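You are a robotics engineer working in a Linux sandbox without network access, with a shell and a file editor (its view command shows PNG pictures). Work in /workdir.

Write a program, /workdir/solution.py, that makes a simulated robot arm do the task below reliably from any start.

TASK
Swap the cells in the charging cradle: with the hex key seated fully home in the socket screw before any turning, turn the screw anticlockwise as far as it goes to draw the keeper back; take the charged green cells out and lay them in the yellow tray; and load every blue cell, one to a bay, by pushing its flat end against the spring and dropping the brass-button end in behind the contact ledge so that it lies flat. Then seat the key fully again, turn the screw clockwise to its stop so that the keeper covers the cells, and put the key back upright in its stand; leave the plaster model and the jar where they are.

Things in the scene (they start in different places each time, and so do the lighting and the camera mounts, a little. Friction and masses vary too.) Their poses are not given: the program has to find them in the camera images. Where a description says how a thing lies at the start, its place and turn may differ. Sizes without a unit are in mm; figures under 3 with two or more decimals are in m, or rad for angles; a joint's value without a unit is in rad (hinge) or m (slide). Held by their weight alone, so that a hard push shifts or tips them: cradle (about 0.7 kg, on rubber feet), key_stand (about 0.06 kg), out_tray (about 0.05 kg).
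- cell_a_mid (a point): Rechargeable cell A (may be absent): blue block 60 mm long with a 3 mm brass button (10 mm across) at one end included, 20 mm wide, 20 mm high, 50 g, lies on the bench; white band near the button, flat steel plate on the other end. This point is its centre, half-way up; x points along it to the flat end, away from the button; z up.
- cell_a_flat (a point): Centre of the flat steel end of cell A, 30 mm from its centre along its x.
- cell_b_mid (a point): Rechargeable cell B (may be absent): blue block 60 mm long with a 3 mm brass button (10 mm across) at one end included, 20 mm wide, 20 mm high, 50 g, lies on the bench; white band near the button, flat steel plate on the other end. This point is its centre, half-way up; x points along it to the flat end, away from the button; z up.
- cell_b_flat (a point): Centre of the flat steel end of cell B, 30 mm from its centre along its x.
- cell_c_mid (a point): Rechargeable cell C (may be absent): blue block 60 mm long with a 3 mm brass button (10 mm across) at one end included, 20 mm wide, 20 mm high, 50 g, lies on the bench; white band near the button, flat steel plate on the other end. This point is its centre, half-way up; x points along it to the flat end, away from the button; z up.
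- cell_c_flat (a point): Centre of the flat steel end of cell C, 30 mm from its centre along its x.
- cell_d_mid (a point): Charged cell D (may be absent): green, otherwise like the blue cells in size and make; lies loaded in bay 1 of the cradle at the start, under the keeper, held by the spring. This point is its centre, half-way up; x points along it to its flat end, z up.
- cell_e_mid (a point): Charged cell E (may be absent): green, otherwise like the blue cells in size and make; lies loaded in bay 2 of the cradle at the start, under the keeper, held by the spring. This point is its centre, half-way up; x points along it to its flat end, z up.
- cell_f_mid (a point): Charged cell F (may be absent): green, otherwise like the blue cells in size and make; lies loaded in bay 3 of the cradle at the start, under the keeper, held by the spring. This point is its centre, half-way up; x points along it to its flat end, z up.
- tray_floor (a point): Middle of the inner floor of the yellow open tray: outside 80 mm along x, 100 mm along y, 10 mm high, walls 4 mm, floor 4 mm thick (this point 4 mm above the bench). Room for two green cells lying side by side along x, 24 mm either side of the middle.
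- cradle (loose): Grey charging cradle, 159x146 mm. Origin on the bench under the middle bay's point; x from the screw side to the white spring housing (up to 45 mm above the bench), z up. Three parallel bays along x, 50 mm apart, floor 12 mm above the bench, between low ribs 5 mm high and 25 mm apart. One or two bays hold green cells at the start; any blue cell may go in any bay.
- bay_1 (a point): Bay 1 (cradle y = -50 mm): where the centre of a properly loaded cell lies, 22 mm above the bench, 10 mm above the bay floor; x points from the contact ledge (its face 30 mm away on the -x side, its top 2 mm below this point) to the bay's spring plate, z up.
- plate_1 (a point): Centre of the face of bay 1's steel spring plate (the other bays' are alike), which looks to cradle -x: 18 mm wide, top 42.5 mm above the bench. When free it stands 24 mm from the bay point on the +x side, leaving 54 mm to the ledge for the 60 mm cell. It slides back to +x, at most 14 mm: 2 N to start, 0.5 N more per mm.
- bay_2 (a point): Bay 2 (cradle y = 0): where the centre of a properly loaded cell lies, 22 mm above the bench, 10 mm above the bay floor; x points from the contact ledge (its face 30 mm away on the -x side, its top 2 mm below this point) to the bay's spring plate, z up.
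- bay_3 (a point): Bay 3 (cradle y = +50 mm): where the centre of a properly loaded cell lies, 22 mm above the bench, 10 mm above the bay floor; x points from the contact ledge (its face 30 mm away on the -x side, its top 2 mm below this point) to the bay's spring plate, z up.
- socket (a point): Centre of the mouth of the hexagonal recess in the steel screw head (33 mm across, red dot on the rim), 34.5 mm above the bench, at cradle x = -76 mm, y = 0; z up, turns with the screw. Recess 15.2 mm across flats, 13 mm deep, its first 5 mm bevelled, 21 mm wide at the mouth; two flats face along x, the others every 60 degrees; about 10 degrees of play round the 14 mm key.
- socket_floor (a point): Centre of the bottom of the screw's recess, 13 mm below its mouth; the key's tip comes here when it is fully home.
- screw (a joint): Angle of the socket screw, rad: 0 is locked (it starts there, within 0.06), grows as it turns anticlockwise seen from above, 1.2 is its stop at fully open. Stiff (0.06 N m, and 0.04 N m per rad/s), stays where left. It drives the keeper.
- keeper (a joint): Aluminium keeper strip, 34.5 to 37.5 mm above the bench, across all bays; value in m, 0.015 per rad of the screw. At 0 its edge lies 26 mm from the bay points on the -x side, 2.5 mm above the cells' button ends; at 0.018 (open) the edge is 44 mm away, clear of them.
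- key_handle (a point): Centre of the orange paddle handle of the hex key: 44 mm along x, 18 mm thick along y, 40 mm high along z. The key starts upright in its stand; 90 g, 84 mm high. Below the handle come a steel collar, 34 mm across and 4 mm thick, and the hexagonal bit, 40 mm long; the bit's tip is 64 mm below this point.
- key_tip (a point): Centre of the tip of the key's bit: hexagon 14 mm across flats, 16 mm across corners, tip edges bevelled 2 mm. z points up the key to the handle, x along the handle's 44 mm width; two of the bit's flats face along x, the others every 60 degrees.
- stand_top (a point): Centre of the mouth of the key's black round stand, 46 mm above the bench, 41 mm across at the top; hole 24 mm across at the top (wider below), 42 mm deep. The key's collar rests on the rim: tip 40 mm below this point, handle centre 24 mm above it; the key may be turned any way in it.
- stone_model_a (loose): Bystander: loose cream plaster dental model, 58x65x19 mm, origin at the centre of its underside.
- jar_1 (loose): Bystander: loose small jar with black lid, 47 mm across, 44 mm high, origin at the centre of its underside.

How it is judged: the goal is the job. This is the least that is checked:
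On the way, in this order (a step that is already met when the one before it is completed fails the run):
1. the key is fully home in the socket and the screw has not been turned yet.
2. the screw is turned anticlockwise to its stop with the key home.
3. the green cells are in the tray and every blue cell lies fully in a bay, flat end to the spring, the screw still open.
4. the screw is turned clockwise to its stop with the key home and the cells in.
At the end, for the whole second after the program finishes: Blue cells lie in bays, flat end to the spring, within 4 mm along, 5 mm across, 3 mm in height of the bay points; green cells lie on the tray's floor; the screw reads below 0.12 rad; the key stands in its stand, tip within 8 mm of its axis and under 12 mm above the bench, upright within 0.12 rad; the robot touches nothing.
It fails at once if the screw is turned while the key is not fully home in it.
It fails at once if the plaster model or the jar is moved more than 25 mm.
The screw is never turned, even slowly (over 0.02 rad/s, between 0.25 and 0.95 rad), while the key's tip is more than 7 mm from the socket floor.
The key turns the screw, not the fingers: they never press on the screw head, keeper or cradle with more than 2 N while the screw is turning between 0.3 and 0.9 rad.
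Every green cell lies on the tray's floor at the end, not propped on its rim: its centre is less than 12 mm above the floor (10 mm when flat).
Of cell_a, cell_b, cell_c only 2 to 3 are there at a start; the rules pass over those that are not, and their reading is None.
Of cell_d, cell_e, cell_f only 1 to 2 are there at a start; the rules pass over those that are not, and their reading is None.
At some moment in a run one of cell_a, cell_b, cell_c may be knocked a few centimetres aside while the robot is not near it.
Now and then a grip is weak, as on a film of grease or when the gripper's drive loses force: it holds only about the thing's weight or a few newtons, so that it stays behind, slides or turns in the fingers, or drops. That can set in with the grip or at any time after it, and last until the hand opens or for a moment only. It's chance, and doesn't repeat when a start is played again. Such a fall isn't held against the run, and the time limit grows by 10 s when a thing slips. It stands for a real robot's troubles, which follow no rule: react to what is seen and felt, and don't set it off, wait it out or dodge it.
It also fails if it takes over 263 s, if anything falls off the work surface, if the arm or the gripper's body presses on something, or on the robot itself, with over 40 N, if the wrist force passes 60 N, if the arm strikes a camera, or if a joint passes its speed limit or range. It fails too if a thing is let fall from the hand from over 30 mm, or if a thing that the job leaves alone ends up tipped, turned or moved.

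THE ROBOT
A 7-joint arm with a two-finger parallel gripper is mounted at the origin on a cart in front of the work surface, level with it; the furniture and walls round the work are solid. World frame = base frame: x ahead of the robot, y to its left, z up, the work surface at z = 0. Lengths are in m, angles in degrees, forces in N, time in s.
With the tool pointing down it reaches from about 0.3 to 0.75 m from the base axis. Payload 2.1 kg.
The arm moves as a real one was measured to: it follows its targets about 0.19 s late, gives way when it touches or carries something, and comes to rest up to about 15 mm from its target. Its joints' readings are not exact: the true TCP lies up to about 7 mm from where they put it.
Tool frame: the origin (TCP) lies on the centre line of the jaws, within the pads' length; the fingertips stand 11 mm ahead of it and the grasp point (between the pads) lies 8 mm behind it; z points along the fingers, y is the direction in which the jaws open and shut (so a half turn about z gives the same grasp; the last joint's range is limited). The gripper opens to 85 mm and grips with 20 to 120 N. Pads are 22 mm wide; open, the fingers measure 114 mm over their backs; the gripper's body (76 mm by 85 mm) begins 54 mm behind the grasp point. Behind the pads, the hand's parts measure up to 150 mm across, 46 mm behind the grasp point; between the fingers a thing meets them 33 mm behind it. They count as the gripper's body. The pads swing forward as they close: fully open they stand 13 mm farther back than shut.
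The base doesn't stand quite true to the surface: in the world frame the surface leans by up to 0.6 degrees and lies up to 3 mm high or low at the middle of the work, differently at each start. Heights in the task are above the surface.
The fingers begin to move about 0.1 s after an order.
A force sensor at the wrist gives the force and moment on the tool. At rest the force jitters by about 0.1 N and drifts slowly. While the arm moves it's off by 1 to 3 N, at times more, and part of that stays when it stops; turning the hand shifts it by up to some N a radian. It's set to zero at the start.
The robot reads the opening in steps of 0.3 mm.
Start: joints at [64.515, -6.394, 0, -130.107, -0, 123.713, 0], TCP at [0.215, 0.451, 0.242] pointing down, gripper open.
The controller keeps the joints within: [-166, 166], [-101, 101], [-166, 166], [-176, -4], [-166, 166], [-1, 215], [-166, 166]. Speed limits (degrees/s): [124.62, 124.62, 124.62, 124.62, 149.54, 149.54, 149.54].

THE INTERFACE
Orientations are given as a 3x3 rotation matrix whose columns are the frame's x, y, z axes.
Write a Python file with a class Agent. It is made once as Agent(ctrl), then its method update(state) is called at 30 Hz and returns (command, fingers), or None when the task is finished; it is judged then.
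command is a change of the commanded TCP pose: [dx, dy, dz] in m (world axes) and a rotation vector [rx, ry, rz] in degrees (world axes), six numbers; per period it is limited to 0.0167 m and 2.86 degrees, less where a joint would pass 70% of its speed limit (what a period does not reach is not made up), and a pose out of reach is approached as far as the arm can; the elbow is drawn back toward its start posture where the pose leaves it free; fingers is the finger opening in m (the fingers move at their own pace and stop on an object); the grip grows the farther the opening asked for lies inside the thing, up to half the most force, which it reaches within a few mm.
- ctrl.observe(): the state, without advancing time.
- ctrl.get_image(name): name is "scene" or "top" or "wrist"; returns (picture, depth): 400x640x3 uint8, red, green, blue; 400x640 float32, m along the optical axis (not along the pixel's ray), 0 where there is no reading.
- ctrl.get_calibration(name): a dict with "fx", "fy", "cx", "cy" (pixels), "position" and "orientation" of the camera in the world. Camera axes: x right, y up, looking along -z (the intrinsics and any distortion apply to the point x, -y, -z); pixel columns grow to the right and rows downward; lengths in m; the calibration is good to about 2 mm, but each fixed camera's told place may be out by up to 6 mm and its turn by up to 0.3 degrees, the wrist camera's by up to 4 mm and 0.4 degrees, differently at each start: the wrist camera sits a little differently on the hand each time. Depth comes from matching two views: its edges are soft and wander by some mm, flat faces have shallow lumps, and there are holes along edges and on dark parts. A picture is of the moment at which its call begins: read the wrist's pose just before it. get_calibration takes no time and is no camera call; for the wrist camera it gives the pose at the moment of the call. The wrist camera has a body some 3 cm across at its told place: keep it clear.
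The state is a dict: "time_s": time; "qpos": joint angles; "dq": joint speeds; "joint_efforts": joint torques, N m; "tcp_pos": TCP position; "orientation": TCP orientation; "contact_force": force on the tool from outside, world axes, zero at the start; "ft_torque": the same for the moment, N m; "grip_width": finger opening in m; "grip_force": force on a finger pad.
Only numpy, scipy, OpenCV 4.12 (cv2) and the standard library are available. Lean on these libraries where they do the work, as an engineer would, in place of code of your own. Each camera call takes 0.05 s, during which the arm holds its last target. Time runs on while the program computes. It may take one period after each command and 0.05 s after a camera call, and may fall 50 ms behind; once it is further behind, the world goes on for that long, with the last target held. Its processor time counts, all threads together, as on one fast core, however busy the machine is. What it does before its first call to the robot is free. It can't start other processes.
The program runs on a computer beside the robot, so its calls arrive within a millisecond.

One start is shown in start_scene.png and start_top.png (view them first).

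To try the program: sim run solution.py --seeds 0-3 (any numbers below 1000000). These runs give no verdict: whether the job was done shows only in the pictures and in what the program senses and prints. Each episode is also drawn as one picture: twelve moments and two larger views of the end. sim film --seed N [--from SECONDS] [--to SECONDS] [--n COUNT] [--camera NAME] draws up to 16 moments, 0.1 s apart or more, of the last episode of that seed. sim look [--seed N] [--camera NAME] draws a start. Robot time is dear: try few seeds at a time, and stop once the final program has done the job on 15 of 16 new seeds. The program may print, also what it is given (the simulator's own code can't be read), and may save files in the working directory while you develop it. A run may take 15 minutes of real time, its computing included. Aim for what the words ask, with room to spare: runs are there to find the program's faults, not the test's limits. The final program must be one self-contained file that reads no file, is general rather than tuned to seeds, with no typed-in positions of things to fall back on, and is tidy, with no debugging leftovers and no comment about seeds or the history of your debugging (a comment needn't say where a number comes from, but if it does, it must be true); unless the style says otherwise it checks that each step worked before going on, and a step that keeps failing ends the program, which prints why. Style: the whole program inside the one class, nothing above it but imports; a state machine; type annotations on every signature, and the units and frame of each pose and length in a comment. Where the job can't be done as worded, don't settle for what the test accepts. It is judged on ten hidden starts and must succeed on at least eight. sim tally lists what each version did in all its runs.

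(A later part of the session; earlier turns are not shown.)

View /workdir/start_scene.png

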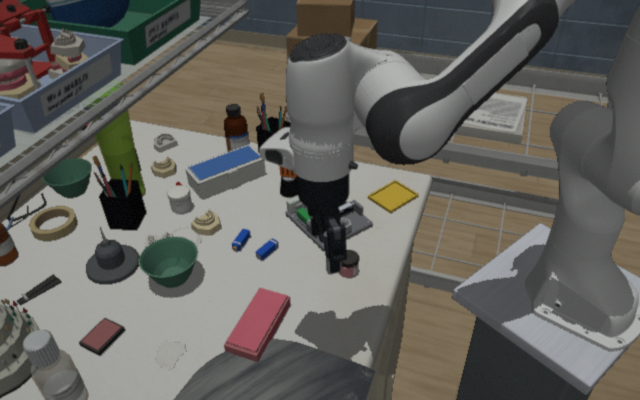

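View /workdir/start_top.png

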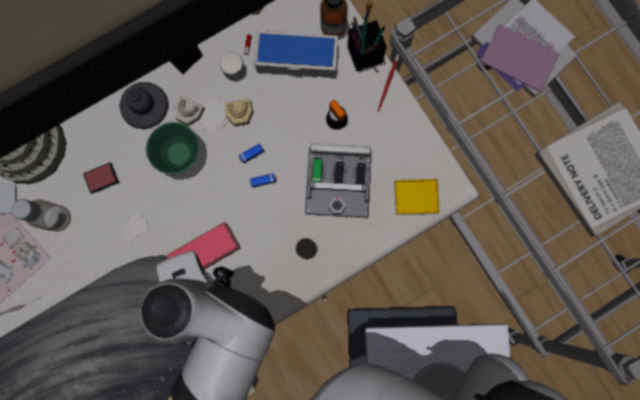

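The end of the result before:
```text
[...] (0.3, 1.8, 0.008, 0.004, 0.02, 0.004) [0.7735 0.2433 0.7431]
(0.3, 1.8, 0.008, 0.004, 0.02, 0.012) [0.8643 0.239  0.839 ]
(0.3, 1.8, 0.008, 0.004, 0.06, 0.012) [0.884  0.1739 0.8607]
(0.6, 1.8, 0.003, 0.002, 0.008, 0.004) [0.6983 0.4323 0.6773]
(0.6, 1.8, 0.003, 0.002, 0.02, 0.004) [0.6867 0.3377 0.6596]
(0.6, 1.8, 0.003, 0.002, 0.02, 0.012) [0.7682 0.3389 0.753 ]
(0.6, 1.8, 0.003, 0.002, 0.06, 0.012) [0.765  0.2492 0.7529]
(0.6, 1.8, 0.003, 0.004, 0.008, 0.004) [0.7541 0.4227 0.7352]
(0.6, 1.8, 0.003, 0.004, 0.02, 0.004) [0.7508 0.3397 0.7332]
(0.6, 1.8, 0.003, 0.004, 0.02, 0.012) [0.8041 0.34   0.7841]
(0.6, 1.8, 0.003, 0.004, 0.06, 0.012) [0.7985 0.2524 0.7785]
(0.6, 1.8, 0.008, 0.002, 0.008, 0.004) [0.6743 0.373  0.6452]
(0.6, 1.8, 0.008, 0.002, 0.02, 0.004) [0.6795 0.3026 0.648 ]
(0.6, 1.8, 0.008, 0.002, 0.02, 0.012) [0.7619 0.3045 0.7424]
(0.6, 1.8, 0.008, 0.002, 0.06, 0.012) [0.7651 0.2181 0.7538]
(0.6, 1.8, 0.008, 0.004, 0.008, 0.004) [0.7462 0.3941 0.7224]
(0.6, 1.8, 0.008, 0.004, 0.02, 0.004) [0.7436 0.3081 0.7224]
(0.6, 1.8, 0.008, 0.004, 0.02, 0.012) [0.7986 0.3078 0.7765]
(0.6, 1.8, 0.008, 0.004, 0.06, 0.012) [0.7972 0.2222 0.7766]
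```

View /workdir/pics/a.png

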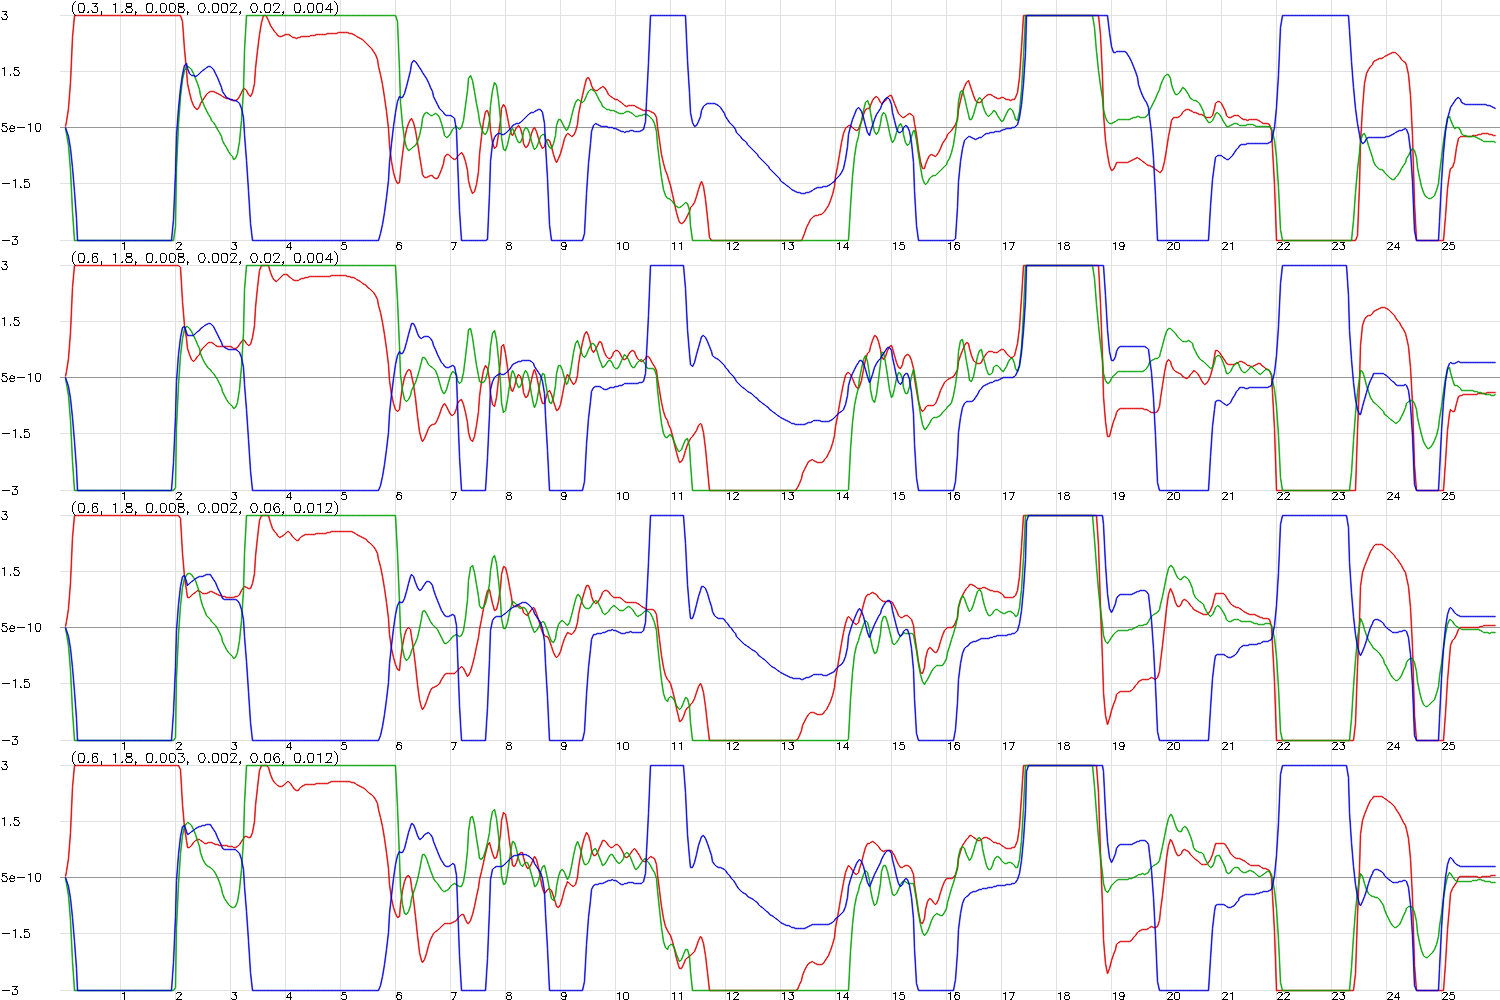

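```bash
cd /workdir/dev; cat > e9.py <<'E'
from ed import *
rep('''        kp, kd, e1, e2, e5, e6 = self.G
        torque = (self.FRICTION_AID * np.tanh(joints / (e1,e2,e1,e2,e5,e6,.006) + 45 * inverse @ velocity)''','''        torque = (self.FRICTION_AID * np.tanh(joints / self.FRICTION_BAND + 45 * inverse @ velocity)''')
rep('(kp * np.clip(joints','(0.5 * np.clip(joints'); rep('+ kd * np.clip','+ 1.8 * np.clip')
rep('''    JOINT_STEP''','''    FRICTION_BAND = np.array([8, 2, 8, 2, 30, 4, 6]) / 1000         # rad of error for most of that aid
    JOINT_STEP''')
rep('from typing import Any, Generator, Optional','from typing import Any, Callable, Generator, Optional')
rep('''    SQUEEZE = 0.008                   # how far inside a thing the opening is asked for
''','''    SHUT = 0.010                      # opening asked for to grip: well inside every thing
    CAMERA = (-0.083, 0.014, -0.131)  # middle of the wrist camera's body
    FIRM = 35.0                       # N; a sound grip gives about 60
''')
s=open(P).read()
a=s.index('        self.key_spot = np.zeros(3) '); b=s.index('        self.faults: Counter')
s=s[:a]+'''        self.key_spot = np.zeros(3)             # where the key was last known to be, m, world
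        self.key_stowed = True
        self.stop_felt = False                  # the screw was turned until it resisted
        self.stock = {"blue": 0, "green": 0}    # how many cells there are
        self.laid: Optional[list] = None        # poses of the green cells in the tray, world
        self.loaded: list = []                  # poses of the blue cells in the bays, world
        self.job = ("blue", np.zeros(3))        # colour and place (m, world) of the next cell
        self.vacant = np.eye(4)                 # pose on the bench of the last cell taken, world
        self.carried: Optional[str] = None      # colour of the thing in the hand
        self.half = self.CELL                   # half sizes of its gripped part, m, its own frame
        self.held = np.eye(4)                   # its pose, tool frame
        self.slipped = False                    # the grip has been weak, or the thing has shifted
        self.phase = "unlock"                   # then "swap", "lock" and "tidy"
'''+s[b:]
a=s.index('    def _state_survey'); b=s.index('    # ------------------------------------------------------------------ motion')
s=s[:a]+'''    def _state_survey(self) -> Steps:
        """Find everything roughly, calibrate the wrist camera, then measure the cradle."""
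        yield from self._travel(self.home)
        top = self._look("top")
        spots = {colour: self._spots(top, colour) for colour in self.HUES}
        for colour, found in spots.items():
            self._require(found, f"nothing {colour} in the top view")
        self.stock = {colour: len(spots[colour]) for colour in self.stock}
        self.key_spot = self.stand = max(spots["orange"], key=lambda spot: spot[2])
        self.tray = self._pose(spots["yellow"][0])
        above = np.mean(spots["green"], axis=0)
        yield from self._look_at(above, 0.15)
        self._calibrate_mount()
        self._find_cradle(self._look(), above)
        return "fetch_key"

    def _state_fetch_key(self) -> Steps:
        """Grip the upright key by its handle, in the stand or wherever it stayed behind."""
        key, _ = yield from self._seek_key()
        if key[2, 2] < 0.97:
            return "raise_key"
        if self.key_stowed:
            self.stand = self._out_of(key, (0, 0, self.STAND_DEPTH - self.KEY_LENGTH))
        self.key_stowed = False
        if abs(self._wrist_turn(key)) > math.pi / 2:
            key = key @ self._pose(yaw=math.pi)
        grasp = key @ self._pose((0, 0, -0.004)) @ self.DOWN
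        yield from self._grasp("orange", key, grasp, 0.042, 0.045)
        unturned = self.phase in ("unlock", "lock") and not self.stop_felt
        return "seat_key" if unturned and self._key_in_socket() else "lift_key"

    def _state_lift_key(self) -> Steps:
        """Draw the held key straight up until its tip clears the stand and the cradle."""
        tip = self._into(self.bench, self._tip(self.tcp @ self.held))[2]
        upright = (self.tcp @ self.held)[2, 2] > 0.97
        mouth = self.SOCKET_MOUTH if self._key_in_socket() else self.STAND_TOP
        depth = mouth - tip if upright else 0.0
        yield from self._lift(0.060 - tip, 0.06, depth if depth > 0.009 else 0.0)
        straight = abs(self._held_pitch()) < 0.2 and self.half[1] < self.half[0]
        return "inspect_screw" if straight and self.phase in ("unlock", "lock") else "stow_key"

    def _state_inspect_screw(self) -> Steps:
        """With the key in hand, measure the socket and see whether the screw is at its stop."""
        socket = self.cradle @ self._pose((self.SOCKET_X, 0, 0))
        yield from self._travel(self._holding(socket @ self._upright(0.064, 0.030)))
        self._find_cradle(self._check_hold())
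        if not self.stop_felt:
            return "seat_key"
        self.stop_felt = False
        stop = self.SCREW_OPEN if self.phase == "unlock" else 0.0
        if abs(self.screw - stop) > 0.08:
            self._count_retry("turn", f"the screw stands at {self.screw:.2f} rad")
            return "seat_key"
        self.phase = "swap" if self.phase == "unlock" else "tidy"
        return "stow_key"

    def _state_seat_key(self) -> Steps:
        """Put the bit fully home in the socket."""
        up = self.cradle[:3, 2]
        if self._key_in_socket():
            yield from self._press(-up, 0.012, 5.0, give_after=0.0)
        else:
            flats = math.remainder(self.screw, math.pi / 3)
            socket = self.cradle @ self._pose((self.SOCKET_X, 0, 0), flats)
            above = socket @ self._upright(self.SOCKET_MOUTH + 0.004)
            yield from self._move(self._holding(above))
            self._check_hold()
            yield from self._move(self._holding(above))
            yield from self._settle(0.0008)
            yield from self._press(-up, 0.022, 5.0, give_after=0.008)
        self.push = -3.0 * up
        yield from self._wait(0.3)
        self._check_hold()
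        tip = self._into(self.cradle, self._tip(self.tcp @ self.held))
        self._say(f"tip {(tip - (self.SOCKET_X, 0, self.SOCKET_FLOOR)) * 1000} mm")
        self._require(abs(tip[2] - self.SOCKET_FLOOR) < 0.002, "the key is not fully home")
        if self.slipped:
            yield from self._release(0.042, 0.05)
            raise self.Fault("the grip is weak")
        return "turn_screw"

    def _state_turn_screw(self) -> Steps:
        """Turn the seated key until the screw's stop is felt."""
        sense, stop = (1, self.SCREW_OPEN) if self.phase == "unlock" else (-1, 0.0)
        key, axis = self.tcp @ self.held, self.cradle[:3, 2] * sense
        lead = math.remainder(self._yaw(key) - self._yaw(self.cradle) - self.screw, math.pi / 3)
        sweep = sense * (stop - self.screw - lead) + self.KEY_PLAY      # rad, to the expected stop
        start, tip = self.goal, self._tip(key)
        give = np.zeros(3)          # m, world: how far the goal has yielded to side forces
        running: list = []          # N m, the torque on the last stretch before the stop
        turned = speed = rise = 0.0
        while rise < 0.06 and turned < sweep + 0.4:
            speed = min(speed + 0.06, 0.7, max(0.2, 3 * (sweep - 0.15 - turned)))
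            turned += speed * self.PERIOD
            side = np.cross(self.cradle[:3, 2], self.wrench[3:]) / (self.MOMENT_ARM + self.KEY_LENGTH)
            give = np.clip(give + 0.003 * self.PERIOD * side, -0.012, 0.012)
            self.goal = self._shifted(self._swung(start, tip, axis * turned), give)
            yield
            torque = -self.wrench[3:] @ axis
            self._require(torque < 0.45, "the screw is blocked")
            self._require(self._tip(self.tcp @ self.held)[2] < tip[2] + 0.002, "the key rode up")
            if sweep - 0.2 < turned < sweep:
                running.append(torque)
            elif running:
                rise = torque - np.median(running)
        reached = sense * self._wrap(self._yaw(self.tcp) - self._yaw(start))
        self._say(f"turned {math.degrees(reached):.1f} of {math.degrees(sweep):.1f} degrees, "
                  f"ending at {np.median(running):.3f} + {rise:.3f} N m give {give * 1000}")
        self.stop_felt = True
        slack = min(reached, sweep + 0.1) - self.KEY_PLAY - 0.05
        yield from self._move(self._shifted(self._swung(start, tip, axis * slack), give))
        yield from self._wait(0.15)
        return "lift_key"

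    def _state_stow_key(self) -> Steps:
        """Stand the key in its stand."""
        yaw = self._azimuth(self.stand)
        yield from self._travel(self._holding(self._on_bench(self.stand, yaw) @ self._upright(0.066, 0.022)))
        self._find_stand(self._check_hold())
        stand = self._on_bench(self.stand, yaw)
        above = stand @ self._upright(self.STAND_TOP + 0.005)
        yield from self._move(self._holding(above))
        self._check_hold()
        yield from self._move(self._holding(above))
        yield from self._settle(0.0012)
        yield from self._press(-stand[:3, 2], self.STAND_DEPTH + 0.009, 3.5, speed=0.03)
        self._check_hold()
        tip = self._into(stand, self._tip(self.tcp @ self.held))
        self._require(tip[2] < self.STAND_TOP - self.STAND_DEPTH + 0.008, "the key missed the hole")
        yield from self._release(2 * self.half[1] + 0.024, 0.05)
        key, _ = yield from self._seek_key()
        tip = self._into(stand, self._tip(key))
        self._require(key[2, 2] > 0.995 and math.hypot(*tip[:2]) < 0.007 and tip[2] < 0.010,
                      "the key does not stand upright in its stand")
        self.key_stowed = True
        return {"swap": "choose_cell", "tidy": "done"}.get(self.phase, "fetch_key")

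    def _state_raise_key(self) -> Steps:
        """Grip a fallen key at a slant, so that leaning the hand the other way sets it upright.
        If there is no room for that, first lay the key somewhere else."""
        wide = yield from self._look_at(self.key_spot, 0.26)
        key, view = yield from self._seek_key()
        heading, lean = self._azimuth(key[:3, 2]), math.acos(key[2, 2])
        frame = self._pose(key[:3, 3], heading, lean)       # the key, rolled until its y is level
        opening = 2 * np.abs(frame[:3, 1] @ key[:3, :3]) @ self.HANDLE + 0.018
        points = self._obstacles(wide)
        local = self._into(key, points)
        on_bit = (np.hypot(local[:, 0], local[:, 1]) < 0.021) & (np.abs(local[:, 2] + 0.042) < 0.026)
        points = points[(self._box_distance(local, self.HANDLE) > 0.005) & ~on_bit]
        slanted = self._key_grasp(view, frame, lean / 2)
        turn = abs(self._wrist_turn(slanted))
        if (lean < 0.7 or 0.9 < turn < 2.1) and self._clashes(points, slanted, opening) < 8:
            yield from self._grasp("orange", frame, slanted, opening, 0.05)
            yield from self._lift(0.09, 0.08, 0.03)
            return "stow_key"
        self._count_retry("lay_key", "the fallen key stays out of the hand's reach")
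        place = self._key_berth(wide, points)
        if turn > math.pi / 2:
            frame = frame @ self._pose(yaw=math.pi)
            place = place @ self._pose(yaw=math.pi)
        options = [(self._key_grasp(view, frame @ self._pose((0, 0, shift)), 0.0, lift), opening - less,
                    600 * abs(shift) + 2500 * lift + 1200 * less)
                   for shift, lift, less in itertools.product((0, 0.008, -0.006), (0, 0.005, 0.01), (0, 0.008))]
        yield from self._grasp("orange", frame, *self._roomiest(points, options), 0.045)
        yield from self._lift(0.06, 0.08, 0.03)
        yield from self._travel(self._holding(self._shifted(place, (0, 0, 0.02))))
        yield from self._press(-self.bench[:3, 2], 0.028, 2.5)
        yield from self._release(2 * self.half[1] + 0.02, 0.05)
        return "fetch_key"

    def _state_choose_cell(self) -> Steps:
        """Look over the cradle and the bench, and choose the next cell that is out of place."""
        if self.laid is None:
            yield from self._inspect_tray()
        view = yield from self._look_over_cradle()
        cells = [(colour, cell) for colour in self.stock for cell in self._find_cells(view, colour)]
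        self.loaded = [cell for colour, cell in cells if colour == "blue" and self._is_loaded(cell)]
        in_the_way = [(colour, cell[:3, 3]) for colour, cell in cells
                      if self._over_cradle(cell[:3, 3]) and not self._in_place(colour, cell)]
        if in_the_way:
            self.job = max(in_the_way, key=lambda job: job[1][2])
            return "pick_cell"
        placed = {"green": len(self.laid), "blue": len(self.loaded)}
        missing = [colour for colour in placed if placed[colour] < self.stock[colour]]
        colour = missing[0] if missing else "blue"
        strays = self._strays(view, colour) or self._strays(self._look("top"), colour)
        if missing and not strays:
            strays = self._strays((yield from self._look_at(self.cradle[:3, 3], 0.26)), colour)
        if missing and not strays:
            yield from self._travel(self.home)
            strays = self._strays(self._look("top"), colour)
        if strays and (missing or len(self.loaded) < len(self.BAYS) and self.faults["pick_cell"] < 2):
            self.job = (colour, strays[self.faults["pick_cell"] // 2 % len(strays)])
            return "pick_cell"
        if missing:
            self.laid = None
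            raise self.Fault(f"a {colour} cell cannot be found")
        self.phase = "lock"
        return "fetch_key"

    def _state_pick_cell(self) -> Steps:
        """Grip the chosen cell with its button towards the wrist camera, and lift it."""
        colour, spot = self.job
        cell, view = yield from self._seek_cell(colour, spot)
        in_cradle = self._over_cradle(cell[:3, 3])
        sprung = self._is_sprung(cell)
        cell = self._pose(cell[:3, 3], self._yaw(cell), -math.asin(cell[2, 0]))
        excess = abs(self._wrist_turn(cell)) - self.WRIST_RANGE
        side = math.copysign(1, self._wrist_turn(cell))
        if excess > 0:
            cell = cell @ self._pose(yaw=math.pi)
        grasp, opening = self._plan_cell_grasp(view, cell)
        yield from self._grasp(colour, cell, grasp, opening, 0.035)
        flat_on_bench = self._into(view.bench, cell[:3, 3])[2] < 0.012
        if flat_on_bench:
            self.vacant = cell
        if excess > 0 and colour == "blue":
            # The wrist cannot reach this heading: turn the cell until it can, and grip anew.
            self._count_retry("turn_cell", "a cell keeps its awkward heading", 8)
            yield from self._lift(0.006 if flat_on_bench else 0.05, 0.1, 0.006)
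            heading = self._azimuth(self.vacant[:3, 3]) + side * (self.WRIST_RANGE - 0.14) + math.pi
            place = self._on_bench(self.vacant[:3, 3], heading) @ self._pose((0, 0, self.CELL[2]))
            if flat_on_bench:
                yield from self._move(self._holding(self._shifted(place, (0, 0, 0.005))))
                yield from self._press(-self.bench[:3, 2], 0.009, 3.0)
                yield from self._release(opening, 0.04)
            else:
                yield from self._set_down(place)
            self.job = (colour, place[:3, 3])
            return "pick_cell"
        if sprung and not self.slipped:
            yield from self._unhook(cell)
        rise = 0.075 - self._into(self.bench, self.goal[:3, 3])[2]
        yield from self._lift(rise, 0.12, 0.008 if in_cradle else 0.05)
        return "lay_in_tray" if colour == "green" else "load_bay"

    def _state_lay_in_tray(self) -> Steps:
        """Lay the held green cell on a free side of the tray's floor."""
        others = [self._into(self.tray, cell[:3, 3])[1] for cell in self.laid]
        slot = max(self.TRAY_SLOTS, key=lambda y: min((abs(y - o) for o in others), default=0))
        yield from self._set_down(self.tray @ self._pose((0, slot, self.TRAY_FLOOR + self.CELL[2])))
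        yield from self._inspect_tray()
        self._require(len(self.laid) > len(others), "the cell does not lie on the tray's floor")
        return "choose_cell"

    def _state_load_bay(self) -> Steps:
        """Push the flat end against the spring, and lower the button end behind the ledge."""
        taken = [self._into(self.cradle, cell[:3, 3])[1] for cell in self.loaded]
        free = [y for y in self.BAYS if all(abs(y - other) > 0.02 for other in taken)]
        self._require(free, "no bay is free")
        bay = self._pose((self.SEAT_X, min(free, key=abs), self.SEAT_Z))
        entry = -0.009      # m along the bay from the seat: the way in between keeper and plate
        if self._fit_for_bay():
            yield from self._travel(self._holding(self.cradle @ bay @ self._pose((entry, 0, 0.036))))
            seat = self._on_socket(self._check_hold(), self.cradle) @ bay
        if not self._fit_for_bay():
            yield from self._set_down(self.vacant)
            raise self.Fault("the cell sits badly in the fingers")
        yield from self._move(self._holding(seat @ self._pose((entry, 0, 0.023))), 0.03, 5.0)
        if self.slipped:
            yield from self._press(-seat[:3, 2], 0.018, 2.0, speed=0.03)
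            yield from self._release(0.032, 0.04)
            raise self.Fault("the grip is too weak for the spring")
        yield from self._settle(0.0012)
        yield from self._push_in(seat, entry)
        yield from self._release(0.032, 0.04)
        view = yield from self._look_over_cradle()
        loaded = [cell for cell in self._find_cells(view, "blue") if self._is_loaded(cell)]
        self._require(len(loaded) > len(taken), "the cell does not lie flat in its bay")
        return "choose_cell"

    def _state_recover(self) -> Steps:
        """Get clear, and take the job up again with whatever is still in the hand."""
        self._anchor()
        if self._dropped():
            self.carried = None
        if self.carried == "orange":
            return "lift_key"
        if self.carried:
            yield from self._rise(0.075, 0.06)
            self._check_hold()
            return "lay_in_tray" if self.carried == "green" else "load_bay"
        if self._into(self.bench, self.tcp[:3, 3])[2] < 0.12:
            yield from self._release(min(self.state["grip_width"] + 0.012, self.OPEN), 0.03)
        return "choose_cell" if self.phase == "swap" and self.key_stowed else "fetch_key"

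    # ------------------------------------------------------------------ looking for things

    def _look_at(self, spot: np.ndarray, height: float, yaw: Optional[float] = None) -> Steps:
        """Return a wrist view from `height` (m) above the bench at `spot` (m, world)."""
        yaw = self._azimuth(spot) if yaw is None else yaw
        yield from self._travel(self._on_bench(spot, yaw) @ self._pose((0, 0, height)) @ self.DOWN)
        return self._look()

    def _look_over_cradle(self) -> Steps:
        """Measure the cradle anew, and return the wrist view of its bays."""
        height = 0.105 + 0.02 * self.faults["choose_cell"]
        view = yield from self._look_at(self.cradle[:3, 3], height, self._yaw(self.cradle))
        self._find_cradle(view)
        return view

    def _inspect_tray(self) -> Steps:
        """Measure the tray, and list the green cells that lie properly in it."""
        for height in (0.11, 0.13):
            view = yield from self._look_at(self._out_of(self.tray, (0.02, 0, 0)), height,
                                            self._yaw(self.cradle))
            if self._find_tray(view):
                self.laid = [cell for cell in self._find_cells(view, "green") if self._is_laid(cell)]
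                return
        raise self.Fault("the tray is not in full view")

    def _seek_key(self) -> Steps:
        """Return the key's pose and the close view that gave it."""
        for attempt in range(4):
            yaw = self._azimuth(self.key_spot) + (0, 0, 0.8, -0.8)[attempt]
            view = yield from self._look_at(self.key_spot, 0.16, yaw)
            key = self._find_key(view)
            spots = self._spots(view, "orange") if key is None else [key[:3, 3]]
            if key is not None and self._gap(spots[0], self.key_spot) < 0.035:
                self.key_spot = spots[0]
                return key, view
            if not spots:
                yield from self._travel(self.home)
                spots = self._spots(self._look("top"), "orange")
            self._require(spots, "the key is nowhere in view")
            self.key_spot = min(spots, key=lambda spot: self._gap(spot, self.key_spot))
        raise self.Fault("the key's pose cannot be made out")

    def _seek_cell(self, colour: str, spot: np.ndarray) -> Steps:
        """Return the pose of the misplaced cell nearest to `spot` (m, world), and the view."""
        for turn in (0, 0, 0.9, -0.9):
            yaw = self._yaw(self.cradle) if self._over_cradle(spot) else self._azimuth(spot)
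            view = yield from self._look_at(spot, 0.12, yaw + turn)
            cells = [cell for cell in self._find_cells(view, colour) if not self._in_place(colour, cell)]
            cell = min(cells, key=lambda pose: self._gap(pose[:3, 3], spot), default=None)
            if cell is not None and self._gap(cell[:3, 3], spot) < 0.03:
                return cell, view
            strays = self._strays(view, colour)
            self._require(strays, f"no {colour} cell at the expected place")
            spot = min(strays, key=lambda stray: self._gap(stray, spot))
        raise self.Fault(f"the {colour} cell's pose cannot be made out")

    def _strays(self, view: View, colour: str) -> list[np.ndarray]:
        """Return the rough places (m, world) of a colour's cells that are not in place, those
        farthest from the placed ones first."""
        placed = self.laid if colour == "green" else self.loaded

        def apart(spot: np.ndarray) -> float:
            return min((self._gap(spot, cell[:3, 3]) for cell in placed), default=1.0)

        return sorted((spot for spot in self._spots(view, colour) if apart(spot) > 0.027),
                      key=apart, reverse=True)

    def _over_cradle(self, point: np.ndarray) -> bool:
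        x, y, _ = self._into(self.cradle, point)
        return -0.1 < x < 0.065 and abs(y) < 0.076

    def _from_seat(self, cell: np.ndarray) -> np.ndarray:
        """Return a cell's pose relative to that of a loaded cell in the nearest bay."""
        local = np.linalg.inv(self.cradle) @ cell
        bay = min(self.BAYS, key=lambda y: abs(y - local[1, 3]))
        return self._shifted(local, (-self.SEAT_X, -bay, -self.SEAT_Z))

    def _is_sprung(self, cell: np.ndarray) -> bool:
        """Return whether a cell is clamped between a bay's plate and its ledge."""
        local = self._from_seat(cell)
        return bool((np.abs(local[:3, 3]) < (0.0048, 0.006, 0.005)).all() and local[0, 0] > 0.98)

    def _is_loaded(self, cell: np.ndarray) -> bool:
        local = self._from_seat(cell)
        return bool((np.abs(local[:3, 3]) < (0.0025, 0.004, 0.0015)).all()
                    and local[0, 0] > 0.99 and abs(local[2, 0]) < 0.035)

    def _is_laid(self, cell: np.ndarray) -> bool:
        """Return whether a cell lies flat along one side of the tray's floor."""
        local = np.linalg.inv(self.tray) @ cell
        x, y, z = local[:3, 3]
        return bool(abs(x) < 0.012 and 0.012 < abs(y) < 0.04 and abs(local[0, 0]) > 0.96
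                    and z < self.TRAY_FLOOR + self.CELL[2] + 0.0015 and abs(local[2, 0]) < 0.05)

    def _in_place(self, colour: str, cell: np.ndarray) -> bool:
        return self._is_laid(cell) if colour == "green" else self._is_loaded(cell)

    def _key_in_socket(self) -> bool:
        """Return whether the held key's tip is down in the socket."""
        x, y, z = self._into(self.cradle, self._tip(self.tcp @ self.held))
        return math.hypot(x - self.SOCKET_X, y) < 0.008 and z < self.SOCKET_MOUTH - 0.009

    def _fit_for_bay(self) -> bool:
        """Return whether the held cell leaves the fingers room to load it."""
        x, _, z = self._into(self.held, np.array([0, 0, self.FINGERTIP]))
        return abs(self._held_pitch()) < 0.4 and abs(x) < 0.018 and -0.005 < z < 0.0075

    # ------------------------------------------------------------------ handling things

    def _grasp(self, colour: str, thing: np.ndarray, grasp: np.ndarray, opening: float,
               standoff: float) -> Steps:
        """Come in from `standoff` (m) behind the TCP pose `grasp` with the fingers at `opening`
        (m), and grip the thing whose pose is `thing`."""
        yield from self._travel(grasp @ self._pose((0, 0, -standoff)), opening, 0.002)
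        yield from self._move(grasp, 0.06, 7.0)
        yield from self._settle(0.0012)
        self.soft[:2] = True
        yield from self._set_fingers(self.SHUT)
        if self.state["grip_force"] < self.FIRM:
            self._say("the grip is weak: gripping again")
            yield from self._set_fingers(opening)
            yield from self._set_fingers(self.SHUT)
        self._anchor()
        sizes = [self.HANDLE, self.HANDLE[[1, 0, 2]]] if colour == "orange" else [self.CELL]
        width = self.state["grip_width"]
        self.half = min(sizes, key=lambda half: abs(2 * half[1] - width))
        self._require(abs(width - 2 * self.half[1]) < 0.0035, "the grip missed")
        local = np.linalg.inv(self.tcp) @ thing
        pitch = math.atan2(-local[2, 0], local[0, 0])
        self.held = self._pose((local[0, 3], 0, local[2, 3]), pitch=pitch) @ self.DOWN
        self.carried, self.slipped = colour, False
        self._check_hold(fresh=True)

    def _lift(self, rise: float, speed: float, undo: float) -> Steps:
        """Lift the held thing by `rise` (m) at `speed` (m/s). If the grip proves weak within the
        first `undo` (m), put the thing back and let go of it."""
        self._anchor()
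        start, up = self.goal, self.bench[:3, 2]
        end = self._shifted(start, up * max(rise, 0.0))
        level = (self.tcp @ self.held)[2, 3]

        def failing() -> bool:
            return undo > 0 and self.slipped and self.tcp[2, 3] - start[2, 3] < undo

        yield from self._move(end, speed, until=failing)
        if failing():
            risen = self.tcp[2, 3] - start[2, 3]
            self._jump(self._shifted(start, up * risen))
            yield from self._press(-up, risen + 0.002, 3.0, speed=0.03)
            self._check_hold()
            if (self.tcp @ self.held)[2, 3] < level + 0.004:
                yield from self._release(2 * self.half[1] + 0.014, 0.05)
                raise self.Fault("the grip is weak")
            self._anchor()
            yield from self._move(end, speed)
        self._check_hold()

    def _release(self, opening: float, back: float) -> Steps:
        """Open the fingers to `opening` (m) and draw back along them by `back` (m)."""
        self._anchor()
        yield from self._wait(0.25)
        self.carried = None
        yield from self._set_fingers(opening)
        self._anchor()
        yield from self._move(self.goal @ self._pose((0, 0, -back)), 0.12, 30.0)

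    def _set_down(self, place: np.ndarray) -> Steps:
        """Lower the held cell to the pose `place` until it is supported, and let go."""
        def above(height: float) -> np.ndarray:
            # A cell that has turned far in the fingers goes down end first, not the hand sideways.
            pitch = self._held_pitch()
            slant = pitch - np.clip(pitch, -0.4, 0.4)
            lift = height + self.CELL[0] * abs(math.sin(slant))
            return self._holding(place @ self._pose((0, 0, lift), pitch=-slant))

        yield from self._travel(above(0.022))
        self._check_hold()
        yield from self._move(above(0.010), 0.08)
        yield from self._settle(0.0015)
        yield from self._press(-place[:3, 2], 0.014, 3.0)
        yield from self._release(0.030, 0.04)

    def _unhook(self, cell: np.ndarray) -> Steps:
        """Tilt the button end of the gripped cell at `cell` over the ledge and let the spring out."""
        edge = self._out_of(cell, self.CELL * (1, 0, 1))
        tilted = self._swung(self.goal, edge, 0.21 * cell[:3, 1])
        yield from self._move(self._shifted(tilted, -0.002 * cell[:3, 0]), 0.012)
        yield from self._move(self._shifted(tilted, -0.008 * cell[:3, 0]), 0.02)
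        yield from self._wait(0.2)

    def _push_in(self, seat: np.ndarray, entry: float) -> Steps:
        """Bring the held cell from `entry` (m along the bay) above the pose `seat` down into it.

        Sliding down the plate while pushing it adds weight, so that the cradle stays put. A button
        that lands on the ledge is pressed down and pushed on until it drops.
        """
        times = (0, 0.25, 1.55, 2.0, 4.0)                   # s
        xs = (entry, -0.006, 0.0018, 0.0018, 0.0118)        # m along the bay from the seat
        zs = (0.023, 0.022, 0.006, 0, 0)                    # m above the seat
        along, up, idle = seat[:3, 0], seat[:3, 2], self.wrench[2]
        for time in np.arange(0, times[-1], self.PERIOD):
            x, z = np.interp(time, times, xs), np.interp(time, times, zs)
            self.goal = self._holding(seat @ self._pose((x, 0, z)))
            spring = np.interp(x + self.SPRING_TRAVEL, (0, 0.002, 0.008), (0, 3, 6))    # N
            weight = np.interp(time, (1.9, 2.5), (0, 7))                                # N
            self.push = (0.85 * spring + 0.3 * weight) * along - (0.3 * spring + weight) * up
            self.soft[2] = time > 1.9
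            yield
            if self._into(seat, (self.tcp @ self.held)[:3, 3])[2] < 0.0012 or self._dropped():
                break
            self._require(self.wrench[2] - idle < 25, "the cell is jammed")
        self._say(f"cell at {self._into(seat, (self.tcp @ self.held)[:3, 3]) * 1000} mm after {time:.2f}")
        yield from self._wait(0.1)

    # ------------------------------------------------------------------ choosing grasps

    def _obstacles(self, view: View) -> np.ndarray:
        """Return points (m, world) of what stands on the bench, without the hand and edge blur."""
        sharp = cv2.morphologyEx(view.depth, cv2.MORPH_GRADIENT, np.ones((3, 3), np.uint8)) < 0.005
        below_hand = view.height < self._into(view.bench, view.tcp[:3, 3])[2] - 0.02
        return view.points[sharp & (view.height > 0.004) & below_hand][::2].astype(float)

    def _clashes(self, points: np.ndarray, grasp: np.ndarray, opening: float) -> int:
        """Return how many points (m, world) lie in or near the hand at the TCP pose `grasp`."""
        local = self._into(grasp, points)
        behind = self.FINGERTIP + 0.001 - local[:, 2]
        jaw = opening / 2
        reach_x = np.interp(behind, (0.035, 0.045, 0.065, 0.07, 0.14, 0.18), (0.014, 0.024, 0.024, 0.047, 0.05, 0.08))
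        reach_y = np.interp(behind, (0, 0.01, 0.035, 0.065), (jaw + 0.010, jaw + 0.017, jaw + 0.019, 0.078))
        in_hand = (behind > 0) & (np.abs(local[:, 0]) < reach_x) & (np.abs(local[:, 1]) < reach_y)
        in_camera = (np.abs(local - self.CAMERA) < (0.035, 0.05, 0.035)).all(axis=1)
        return int(np.count_nonzero(in_hand | in_camera))

    def _roomiest(self, points: np.ndarray, options: list) -> tuple[np.ndarray, float]:
        """Return TCP pose and opening (m) of the best of the (pose, opening, penalty) options."""
        points = points[np.linalg.norm(points[:, :2] - options[0][0][:2, 3], axis=1) < 0.15]
        return min(options, key=lambda option: self._clashes(points, *option[:2]) + option[2])[:2]

    def _plan_cell_grasp(self, view: View, cell: np.ndarray) -> tuple[np.ndarray, float]:
        """Return the TCP pose and the opening (m) that grip the cell at `cell` with most room."""
        points = self._obstacles(view)
        points = points[(np.abs(self._into(cell, points)) > self.CELL + (0.005, 0.0035, 0.004)).any(axis=1)]
        slope = -math.asin(cell[2, 0])
        options = []
        for shift, lean, lift, opening in itertools.product(
                (0, -0.007, 0.007, -0.013, 0.013), (0, -0.25, 0.25), (0, 0.003, 0.006), (0.036, 0.029)):
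            tilt = np.clip(slope + lean, -0.45, 0.45) - slope
            # The pads' lowest corner stays 8 mm above the cell's underside, and so above the ribs.
            tip = min(0.006, -0.002 + lift + 0.011 * abs(math.sin(tilt)))
            grasp = (cell @ self._pose((shift, 0, tip), pitch=tilt)
                     @ self._pose((0, 0, self.FINGERTIP)) @ self.DOWN)
            penalty = 900 * abs(shift) + 70 * abs(lean) + 4000 * lift + 2000 * (0.036 - opening)
            options.append((grasp, opening, penalty))
        return self._roomiest(points, options)

    def _key_grasp(self, view: View, key: np.ndarray, tilt: float, lift: float = 0.0) -> np.ndarray:
        """Return the TCP pose that grips the handle of a fallen key at `key`, whose y is level,
        leaning by `tilt` (rad) towards the handle's top and held back by `lift` (m)."""
        height = self._into(view.bench, key[:3, 3])[2]
        reach = min(0.008, (height - 0.004 - 0.011 * math.sin(tilt)) / math.cos(tilt)) - lift
        hand = self._pose(key[:3, 3], math.atan2(-key[0, 1], key[1, 1]), tilt)
        return hand @ self._pose((0, 0, self.FINGERTIP - reach)) @ self.DOWN

    def _key_berth(self, view: View, points: np.ndarray) -> np.ndarray:
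        """Return a pose lying on bare bench at which the key can be gripped at a slant."""
        footprint = np.array(list(itertools.product(np.arange(-0.075, 0.04, 0.008),
                                                    np.arange(-0.048, 0.049, 0.008), [0])))
        points, berths = points[::4], []
        for radius, azimuth, side in itertools.product(np.arange(0.38, 0.65, 0.02),
                                                       np.arange(-0.5, 0.51, 0.04), (-1, 1)):
            azimuth += self._azimuth(self.key_spot)
            spot = radius * np.array([math.cos(azimuth), math.sin(azimuth), 0])
            floor = self._on_bench(spot, azimuth + side * math.pi / 2, view.bench)
            pixels = np.rint(self._project(view, self._out_of(floor, footprint))).astype(int)
            if ((pixels < 0) | (pixels >= view.depth.shape[::-1])).any():
                continue
            covered = np.count_nonzero(~(np.abs(view.height[pixels[:, 1], pixels[:, 0]]) < 0.004))
            if covered < 12:
                berth = floor @ self._pose((0, 0, 0.020), pitch=math.pi / 2)
                clashes = self._clashes(points, self._key_grasp(view, berth, 0.9), 0.066)
                berths.append((3 * covered + clashes + 20 * self._gap(spot, self.key_spot), berth))
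        self._require(berths, "there is no bare bench to lay the key on")
        return min(berths, key=lambda berth: berth[0])[1]

'''+s[b:]
open(P,'w').write(s)
fn('_run','''
    def _run(self) -> Steps:
        state = "survey"
        while state != "done":
            self._say(state)
            try:
                following = yield from getattr(self, "_state_" + state)()
                self.faults[state] = 0
            except self.Fault as fault:
                self._say(f"{state} failed: {fault}")
                self.faults[state] += 1
                if self.faults[state] >= self.MAX_FAULTS or isinstance(fault, self.Defeat):
                    self._say(f"giving up, because {state} keeps failing: {fault}")
                    return
                following = "survey" if state == "survey" else "recover"
            state = following
        self._say("finished: cells swapped, keeper shut, key in its stand")
''')
rep('''        """A step did not work."""
''','''        """A step did not work."""

    class Defeat(Fault):
        """A step has been repeated too often to go on."""
''')
rep('''    def _state_survey''','''    def _count_retry(self, name: str, reason: str, most: int = MAX_FAULTS) -> None:
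        """Count one more round of a loop of states, and give up after `most` of them."""
        self.faults[name] += 1
        if self.faults[name] > most:
            raise self.Defeat(reason)

    def _state_survey''')
rep('MAX_FAULTS = 4            # failures of one state that end the program','MAX_FAULTS = 5            # failures in a row of one state that end the program')
rep('''            height = 0.118 if self.carried == "orange" or nearest < 0.12 else 0.075
''','''            height = 0.118 if nearest < 0.12 else 0.075     # m, TCP above the bench
            if self.carried == "orange":
                height = 0.060 + np.linalg.norm(self._tip(self.held))
''')
rep('''    def _move(self, goal: np.ndarray, speed: float = 0.25, limit: float = BUMP) -> Steps:
        """Go straight to the TCP pose `goal` at up to `speed` (m/s); fail on `limit` (N)."""''','''    def _move(self, goal: np.ndarray, speed: float = 0.25, limit: float = BUMP,
              until: Callable[[], bool] = bool) -> Steps:
        """Go straight to the TCP pose `goal` at up to `speed` (m/s), unless `until` comes true
        first; fail on a force of `limit` (N)."""''')
rep('''            self.goal = self._pose(start[:3, 3] + share * shift, share * yaw)''','''            if until():
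                return
            self.goal = self._pose(start[:3, 3] + share * shift, share * yaw)''')
rep('''self.state["grip_width"] < 2 * self._half_size()[1] - 0.005''','''self.state["grip_width"] < 2 * self.half[1] - 0.005''')
rep('''        self.wrench = np.mean(self.forces, axis=0)      # N and N m, world
''','''        self.wrench = np.mean(self.forces, axis=0)      # N and N m, world

    def _watch_grip(self) -> None:
        """Note a grip that loses its force, and where the held key is."""
        if self.carried and self.state["grip_force"] < self.FIRM:
            self.slipped = True
        if self.carried == "orange" and not self._dropped():
            self.key_spot = (self.tcp @ self.held)[:3, 3]
''')
rep('''        self._sense(state)
        try:''','''        self._sense(state)
        self._watch_grip()
        try:''')
fn('_half_size','''
    def _held_pitch(self) -> float:
        """Return the held thing's turn (rad) about the jaws' axis from square with the hand."""
        return math.atan2(-self.held[2, 0], self.held[0, 0])
''')
fn('_check_hold','''
    def _check_hold(self, fresh: bool = False) -> View:
        """Measure the held thing's pose in the hand and return the view used. Unless the grip is
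        `fresh`, a change counts as a slip."""
        view, half = self._look(), self.half
        core = cv2.erode(self._coloured(view, self.carried).astype(np.uint8), np.ones((5, 5), np.uint8))
        points = self._into(view.tcp, view.points[(core > 0) & (view.depth > 0)])
        points = points[(np.abs(points) < (0.05, half[1] - 0.002, 0.045)).all(axis=1)]
        if len(points) < 100 or self._dropped():
            self.carried = None
            raise self.Fault("the thing is not in the hand")
        points = points[::len(points) // 300 + 1]

        def moved(change: np.ndarray) -> np.ndarray:
            return self.held @ self._pose((change[0], 0, change[1]), pitch=change[2])

        def residuals(change: np.ndarray) -> np.ndarray:
            local = self._into(moved(change), points)
            # A cell's end towards the camera is always in view, which fixes its slide.
            near_end = np.sort(local[:, 0])[3] + half[0] if self.carried != "orange" else 0.0
            return np.r_[self._box_distance(local[:, ::2], half[::2]), [near_end] * 10,
                         change * (0.3, 0.3, 0.01)]

        fits = [least_squares(residuals, (0, 0, pitch), loss="soft_l1", f_scale=0.0005,
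                              x_scale=(0.001, 0.001, 0.03), ftol=1e-3, max_nfev=25)
                for pitch in (0, -0.4, 0.4)]
        change = min(fits, key=lambda fit: fit.cost).x
        self._say(f"hold {change * (1000, 1000, 57.3)} n {len(points)} grip {self.state['grip_force']:.0f}")
        if abs(change[2]) < 0.03:
            change[2] = 0.0
        if not fresh and (math.hypot(*change[:2]) > 0.002 or abs(change[2]) > 0.06):
            self._say("the held thing has moved in the fingers")
            self.slipped = True
        self.held = moved(change)
        return view
''')
fn('_coloured','''
    def _coloured(self, view: View, colour: str) -> np.ndarray:
        """Return the mask of the pixels that have a thing's colour, in shade and glare too."""
        low, high = self.HUES[colour]
        hue, saturation, value = cv2.split(view.hsv)
        tinted = (hue >= low) & (hue <= high) & (cv2.multiply(saturation, value, scale=1 / 255) > 16)
        strongest = cv2.dilate(saturation * tinted, np.ones((7, 7), np.uint8))
        return tinted & (saturation > np.clip(np.float32(0.58) * strongest, 72, 115))
''')
fn('_find_key','''
    def _find_key(self, view: View) -> Optional[np.ndarray]:
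        """Return the key's pose, whichever way it lies, or None."""
        # Points on the collar and the bit, m, key frame: they tell which way the handle points.
        steel = np.array([(radius * math.cos(angle), radius * math.sin(angle), z)
                          for radius, z in [(0.017, -0.022), (0.014, -0.020), (0.014, -0.024)]
                          + [(0.007, z) for z in np.linspace(-0.03, -0.06, 5)]
                          for angle in np.linspace(0, 2 * math.pi, 16, endpoint=False)])
        found = []
        for blob, _ in self._blobs(view, "orange"):
            top = np.nanpercentile(view.height[blob], 90)
            local = self._into(view.bench, view.points[blob & (view.height > top - 0.012)])
            middle, _, angle = cv2.minAreaRect(local[:, :2].astype(np.float32) * 1000)
            for order in itertools.permutations(range(3)):
                axes = np.eye(4)
                axes[:3, :3] = np.eye(3)[:, order] * np.linalg.det(np.eye(3)[:, order])
                below = np.abs(axes[2, :3]) @ self.HANDLE
                guess = view.bench @ self._pose((middle[0] / 1000, middle[1] / 1000, top - below),
                                                math.radians(angle)) @ axes
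                handle, misfit = self._fit_box(view, blob, self.HANDLE, guess)
                for key in (handle, handle @ self.DOWN) if misfit < 0.0015 else ():
                    beyond = self._depth_beyond(view, self._out_of(key, steel))
                    support = np.sum(np.abs(beyond) < 0.003) - 2 * np.sum(beyond > 0.006)
                    found.append((support - 50000 * misfit, key))
        return max(found, key=lambda option: option[0])[1] if found else None

    def _depth_beyond(self, view: View, points: np.ndarray) -> np.ndarray:
        """Return how far (m) the seen surface lies behind points (m, world); negative if unknown."""
        pixels = np.rint(self._project(view, points)).astype(int).clip(0, np.array(view.depth.shape[::-1]) - 1)
        return view.depth[pixels[:, 1], pixels[:, 0]] + self._into(view.eye, points)[:, 2]
''')
rep("if colour == \"orange\" or self._into(view.bench, middle)[2] < 0.042]","if colour == \"orange\" or self._into(view.bench, middle)[2] < 0.06]")
rep('''        self._say(f"stand moved {(np.array([moments['m10'], moments['m01']]) / moments['m00'] - self.key_spot[:2] * 1000)}''','''        self._say(f"stand moved {(np.array([moments['m10'], moments['m01']]) / moments['m00'] - self.stand[:2] * 1000)}''')
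E
python3 e9.py; cat > a8.py <<'E'
from off import *
for s in range(20):
    d=pickle.load(open(f'/workdir/data/p0_{s}.pkl','rb')); a=Agent(Ctl(d['st'],d)); v=a._look('top')
    print(s,{c:[int(a._into(v.bench,x)[2]*1e3) for x in a._spots(v,c)] for c in a.HUES})
for seed in (0,1):
  S,P=load(seed)
  for cam,st,cal,im,dep,ex in P:
    if ex['carried'] or cam=='top' or st['time_s']>70: continue
    a=Agent(Ctl(st,{cam:(cal,im,dep)})); a.__dict__.update(ex); v=a._look(cam); t=time.process_time(); k=a._find_key(v); t=time.process_time()-t
    print(seed,'%.1f'%st['time_s'],'key',None if k is None else pp(k),'%.2f'%t,[(c,pp(T)) for c in('blue','green') for T in a._find_cells(v,c)])
E
python3 a8.py
```

```text
0 {'blue': [16, 19, 17], 'green': [28], 'orange': [74], 'yellow': [3]}
1 {'blue': [13, 17], 'green': [29], 'orange': [74, 0], 'yellow': [3]}
2 {'blue': [16, 17, 17], 'green': [32], 'orange': [71], 'yellow': [4]}
3 {'blue': [13, 14], 'green': [32, 27], 'orange': [71], 'yellow': [5]}
4 {'blue': [14, 19, 12], 'green': [28], 'orange': [75], 'yellow': [3]}
5 {'blue': [16, 14, 16], 'green': [26], 'orange': [73], 'yellow': [3]}
6 {'blue': [14, 15, 13], 'green': [29, 27], 'orange': [79], 'yellow': [3]}
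7 {'blue': [14, 17], 'green': [33, 32], 'orange': [81], 'yellow': [5]}
8 {'blue': [13, 10], 'green': [29], 'orange': [80], 'yellow': [3]}
9 {'blue': [15, 15, 14], 'green': [30], 'orange': [78], 'yellow': [4]}
10 {'blue': [21, 15, 16], 'green': [28], 'orange': [73], 'yellow': [3]}
11 {'blue': [15, 15, 17], 'green': [28], 'orange': [75], 'yellow': [5]}
12 {'blue': [17, 15, 18], 'green': [34], 'orange': [75], 'yellow': [8]}
13 {'blue': [17, 15, 18], 'green': [31, 27], 'orange': [76], 'yellow': [2]}
14 {'blue': [16, 18, 16], 'green': [32], 'orange': [77], 'yellow': [6]}
15 {'blue': [16, 16, 15], 'green': [28], 'orange': [78], 'yellow': [0]}
16 {'blue': [14, 17, 15], 'green': [29], 'orange': [77], 'yellow': [4]}
17 {'blue': [16, 11], 'green': [27], 'orange': [75], 'yellow': [5, 18]}
18 {'blue': [11, 17], 'green': [31], 'orange': [79], 'yellow': [3]}
19 {'blue': [15, 17], 'green': [27, 28], 'orange': [71], 'yellow': [3]}
0 3.6 key None 0.01 [('blue', '[394.7 387.1  14.1] yaw -163.0 tilt 1.0'), ('blue', '[464.2 434.   15.3] yaw 101.9 tilt 1.0'), ('green', '[504.8 193.6  28.8] yaw -12.3 tilt 1.0')]
0 3.7 key None 0.01 [('blue', '[394.8 387.3  14.2] yaw -163.9 tilt 1.0'), ('blue', '[464.5 434.4  15.2] yaw 102.3 tilt 1.0'), ('green', '[504.8 193.4  28.9] yaw -12.6 tilt 1.0')]
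0 3.8 key None 0.01 [('blue', '[394.8 387.2  14.3] yaw -163.1 tilt 1.0'), ('blue', '[464.4 434.2  15.2] yaw 102.0 tilt 1.0'), ('green', '[504.7 193.3  28.9] yaw -12.2 tilt 1.0')]
0 3.8 key None 0.01 [('blue', '[394.8 387.3  14.3] yaw -163.5 tilt 1.0'), ('blue', '[464.3 434.3  15.4] yaw 102.1 tilt 1.0'), ('green', '[504.6 193.7  29. ] yaw -12.6 tilt 1.0')]
0 3.9 key None 0.01 [('blue', '[394.3 384.8  12.3] yaw -163.8 tilt 1.0'), ('blue', '[463.7 431.7  13.3] yaw 102.0 tilt 1.0'), ('green', '[504.  191.3  27. ] yaw -12.5 tilt 1.0')]
0 5.8 key [679.1 253.3  75. ] yaw 179.8 tilt 1.5 0.16 [('blue', '[536.3 440.6  12.5] yaw 167.9 tilt 1.1')]
0 31.9 key [679.3 251.9  74.8] yaw 20.6 tilt 1.2 0.15 [('blue', '[537.1 440.6  11.9] yaw 169.1 tilt 1.2')]
0 34.5 key None 0.01 [('green', '[503.1 189.5  24.9] yaw -11.3 tilt 0.8')]
0 35.9 key None 0.01 [('green', '[501.5 191.6  26.8] yaw -11.5 tilt 0.8')]
0 36.6 key None 0.02 [('green', '[501.7 191.6  26.8] yaw -11.5 tilt 0.9')]
0 47.4 key None 0.02 [('green', '[464.1  -9.5  17. ] yaw -5.8 tilt 0.8')]
0 48.9 key None 0.01 [('green', '[462.9  -7.8  18.3] yaw -6.2 tilt 0.8')]
0 50.9 key None 0.01 [('blue', '[460.8 434.3  14.7] yaw 102.0 tilt 1.2'), ('blue', '[533.8 442.6  16.4] yaw 168.6 tilt 1.2')]
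0 67.4 key None 0.01 [('green', '[462.8  -7.9  18.5] yaw -6.4 tilt 0.8')]
0 69.5 key None 0.01 [('blue', '[460.9 434.2  15. ] yaw 101.8 tilt 1.2'), ('blue', '[537.3 442.7  16.6] yaw 168.1 tilt 1.2')]
1 2.6 key None 0.01 [('blue', '[616.7 353.1  13.7] yaw -81.4 tilt 0.5'), ('blue', '[464.4 465.8  12.2] yaw 30.3 tilt 0.5'), ('green', '[524.7 258.4  25.5] yaw 7.9 tilt 0.5')]
1 2.7 key None 0.02 [('blue', '[616.3 352.7  13.6] yaw -81.0 tilt 0.5'), ('blue', '[464.4 465.9  12.2] yaw 30.4 tilt 0.5'), ('green', '[524.7 258.4  25.5] yaw 8.4 tilt 0.5')]
1 2.7 key None 0.01 [('blue', '[616.6 352.8  13.8] yaw -81.5 tilt 0.5'), ('blue', '[464.5 466.1  12.1] yaw 30.5 tilt 0.5'), ('green', '[524.6 258.4  25.4] yaw 7.6 tilt 0.5')]
1 2.8 key None 0.01 [('blue', '[616.4 352.7  13.7] yaw -80.5 tilt 0.6'), ('blue', '[464.5 465.7  12.3] yaw 30.3 tilt 0.6'), ('green', '[524.7 258.5  25.5] yaw 8.3 tilt 0.6')]
1 2.8 key None 0.01 [('blue', '[614.9 354.3  12.4] yaw -81.4 tilt 0.5'), ('blue', '[462.9 467.3  10.7] yaw 30.8 tilt 0.5'), ('green', '[522.8 259.9  24.2] yaw 8.4 tilt 0.5')]
1 4.4 key [676.2 243.5  70.5] yaw -9.1 tilt 0.8 0.15 [('blue', '[616.1 354.8  10. ] yaw -82.4 tilt 0.7')]
1 28.9 key [675.8 243.2  70.2] yaw 20.7 tilt 0.7 0.16 [('blue', '[615.7 355.    9.7] yaw -81.1 tilt 0.7')]
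1 31.2 key None 0.02 []
1 33.1 key None 0.01 [('blue', '[461.6 467.6  10.9] yaw 30.5 tilt 0.5'), ('blue', '[613.6 355.   12.4] yaw -81.4 tilt 0.5'), ('green', '[520.  259.5  24.1] yaw 9.6 tilt 0.5')]
1 34.0 key None 0.02 [('blue', '[462.4 467.5  10.5] yaw 30.2 tilt 0.5'), ('green', '[520.7 259.7  23.9] yaw 8.8 tilt 0.5')]
1 36.3 key None 0.01 [('blue', '[461.7 467.6  11. ] yaw 30.3 tilt 0.5'), ('blue', '[613.8 355.1  12.5] yaw -81.2 tilt 0.5'), ('green', '[520.3 259.3  24.2] yaw 9.7 tilt 0.5')]
1 37.2 key None 0.01 [('blue', '[462.3 467.4  10.5] yaw 30.4 tilt 0.5'), ('green', '[520.6 259.7  23.9] yaw 9.0 tilt 0.5')]
1 39.5 key None 0.01 [('blue', '[461.8 467.6  11. ] yaw 30.7 tilt 0.5'), ('green', '[520.4 259.4  24.3] yaw 9.4 tilt 0.5')]
1 40.5 key None 0.01 [('blue', '[462.3 467.4  10.5] yaw 30.3 tilt 0.5'), ('green', '[520.8 259.7  23.9] yaw 8.8 tilt 0.5')]
1 42.7 key None 0.01 [('blue', '[461.8 467.8  11. ] yaw 30.1 tilt 0.5'), ('green', '[520.4 259.4  24.2] yaw 9.8 tilt 0.5')]
1 43.6 key None 0.01 [('blue', '[462.4 467.3  10.5] yaw 30.0 tilt 0.5'), ('green', '[520.6 259.6  24. ] yaw 9.4 tilt 0.5')]
```

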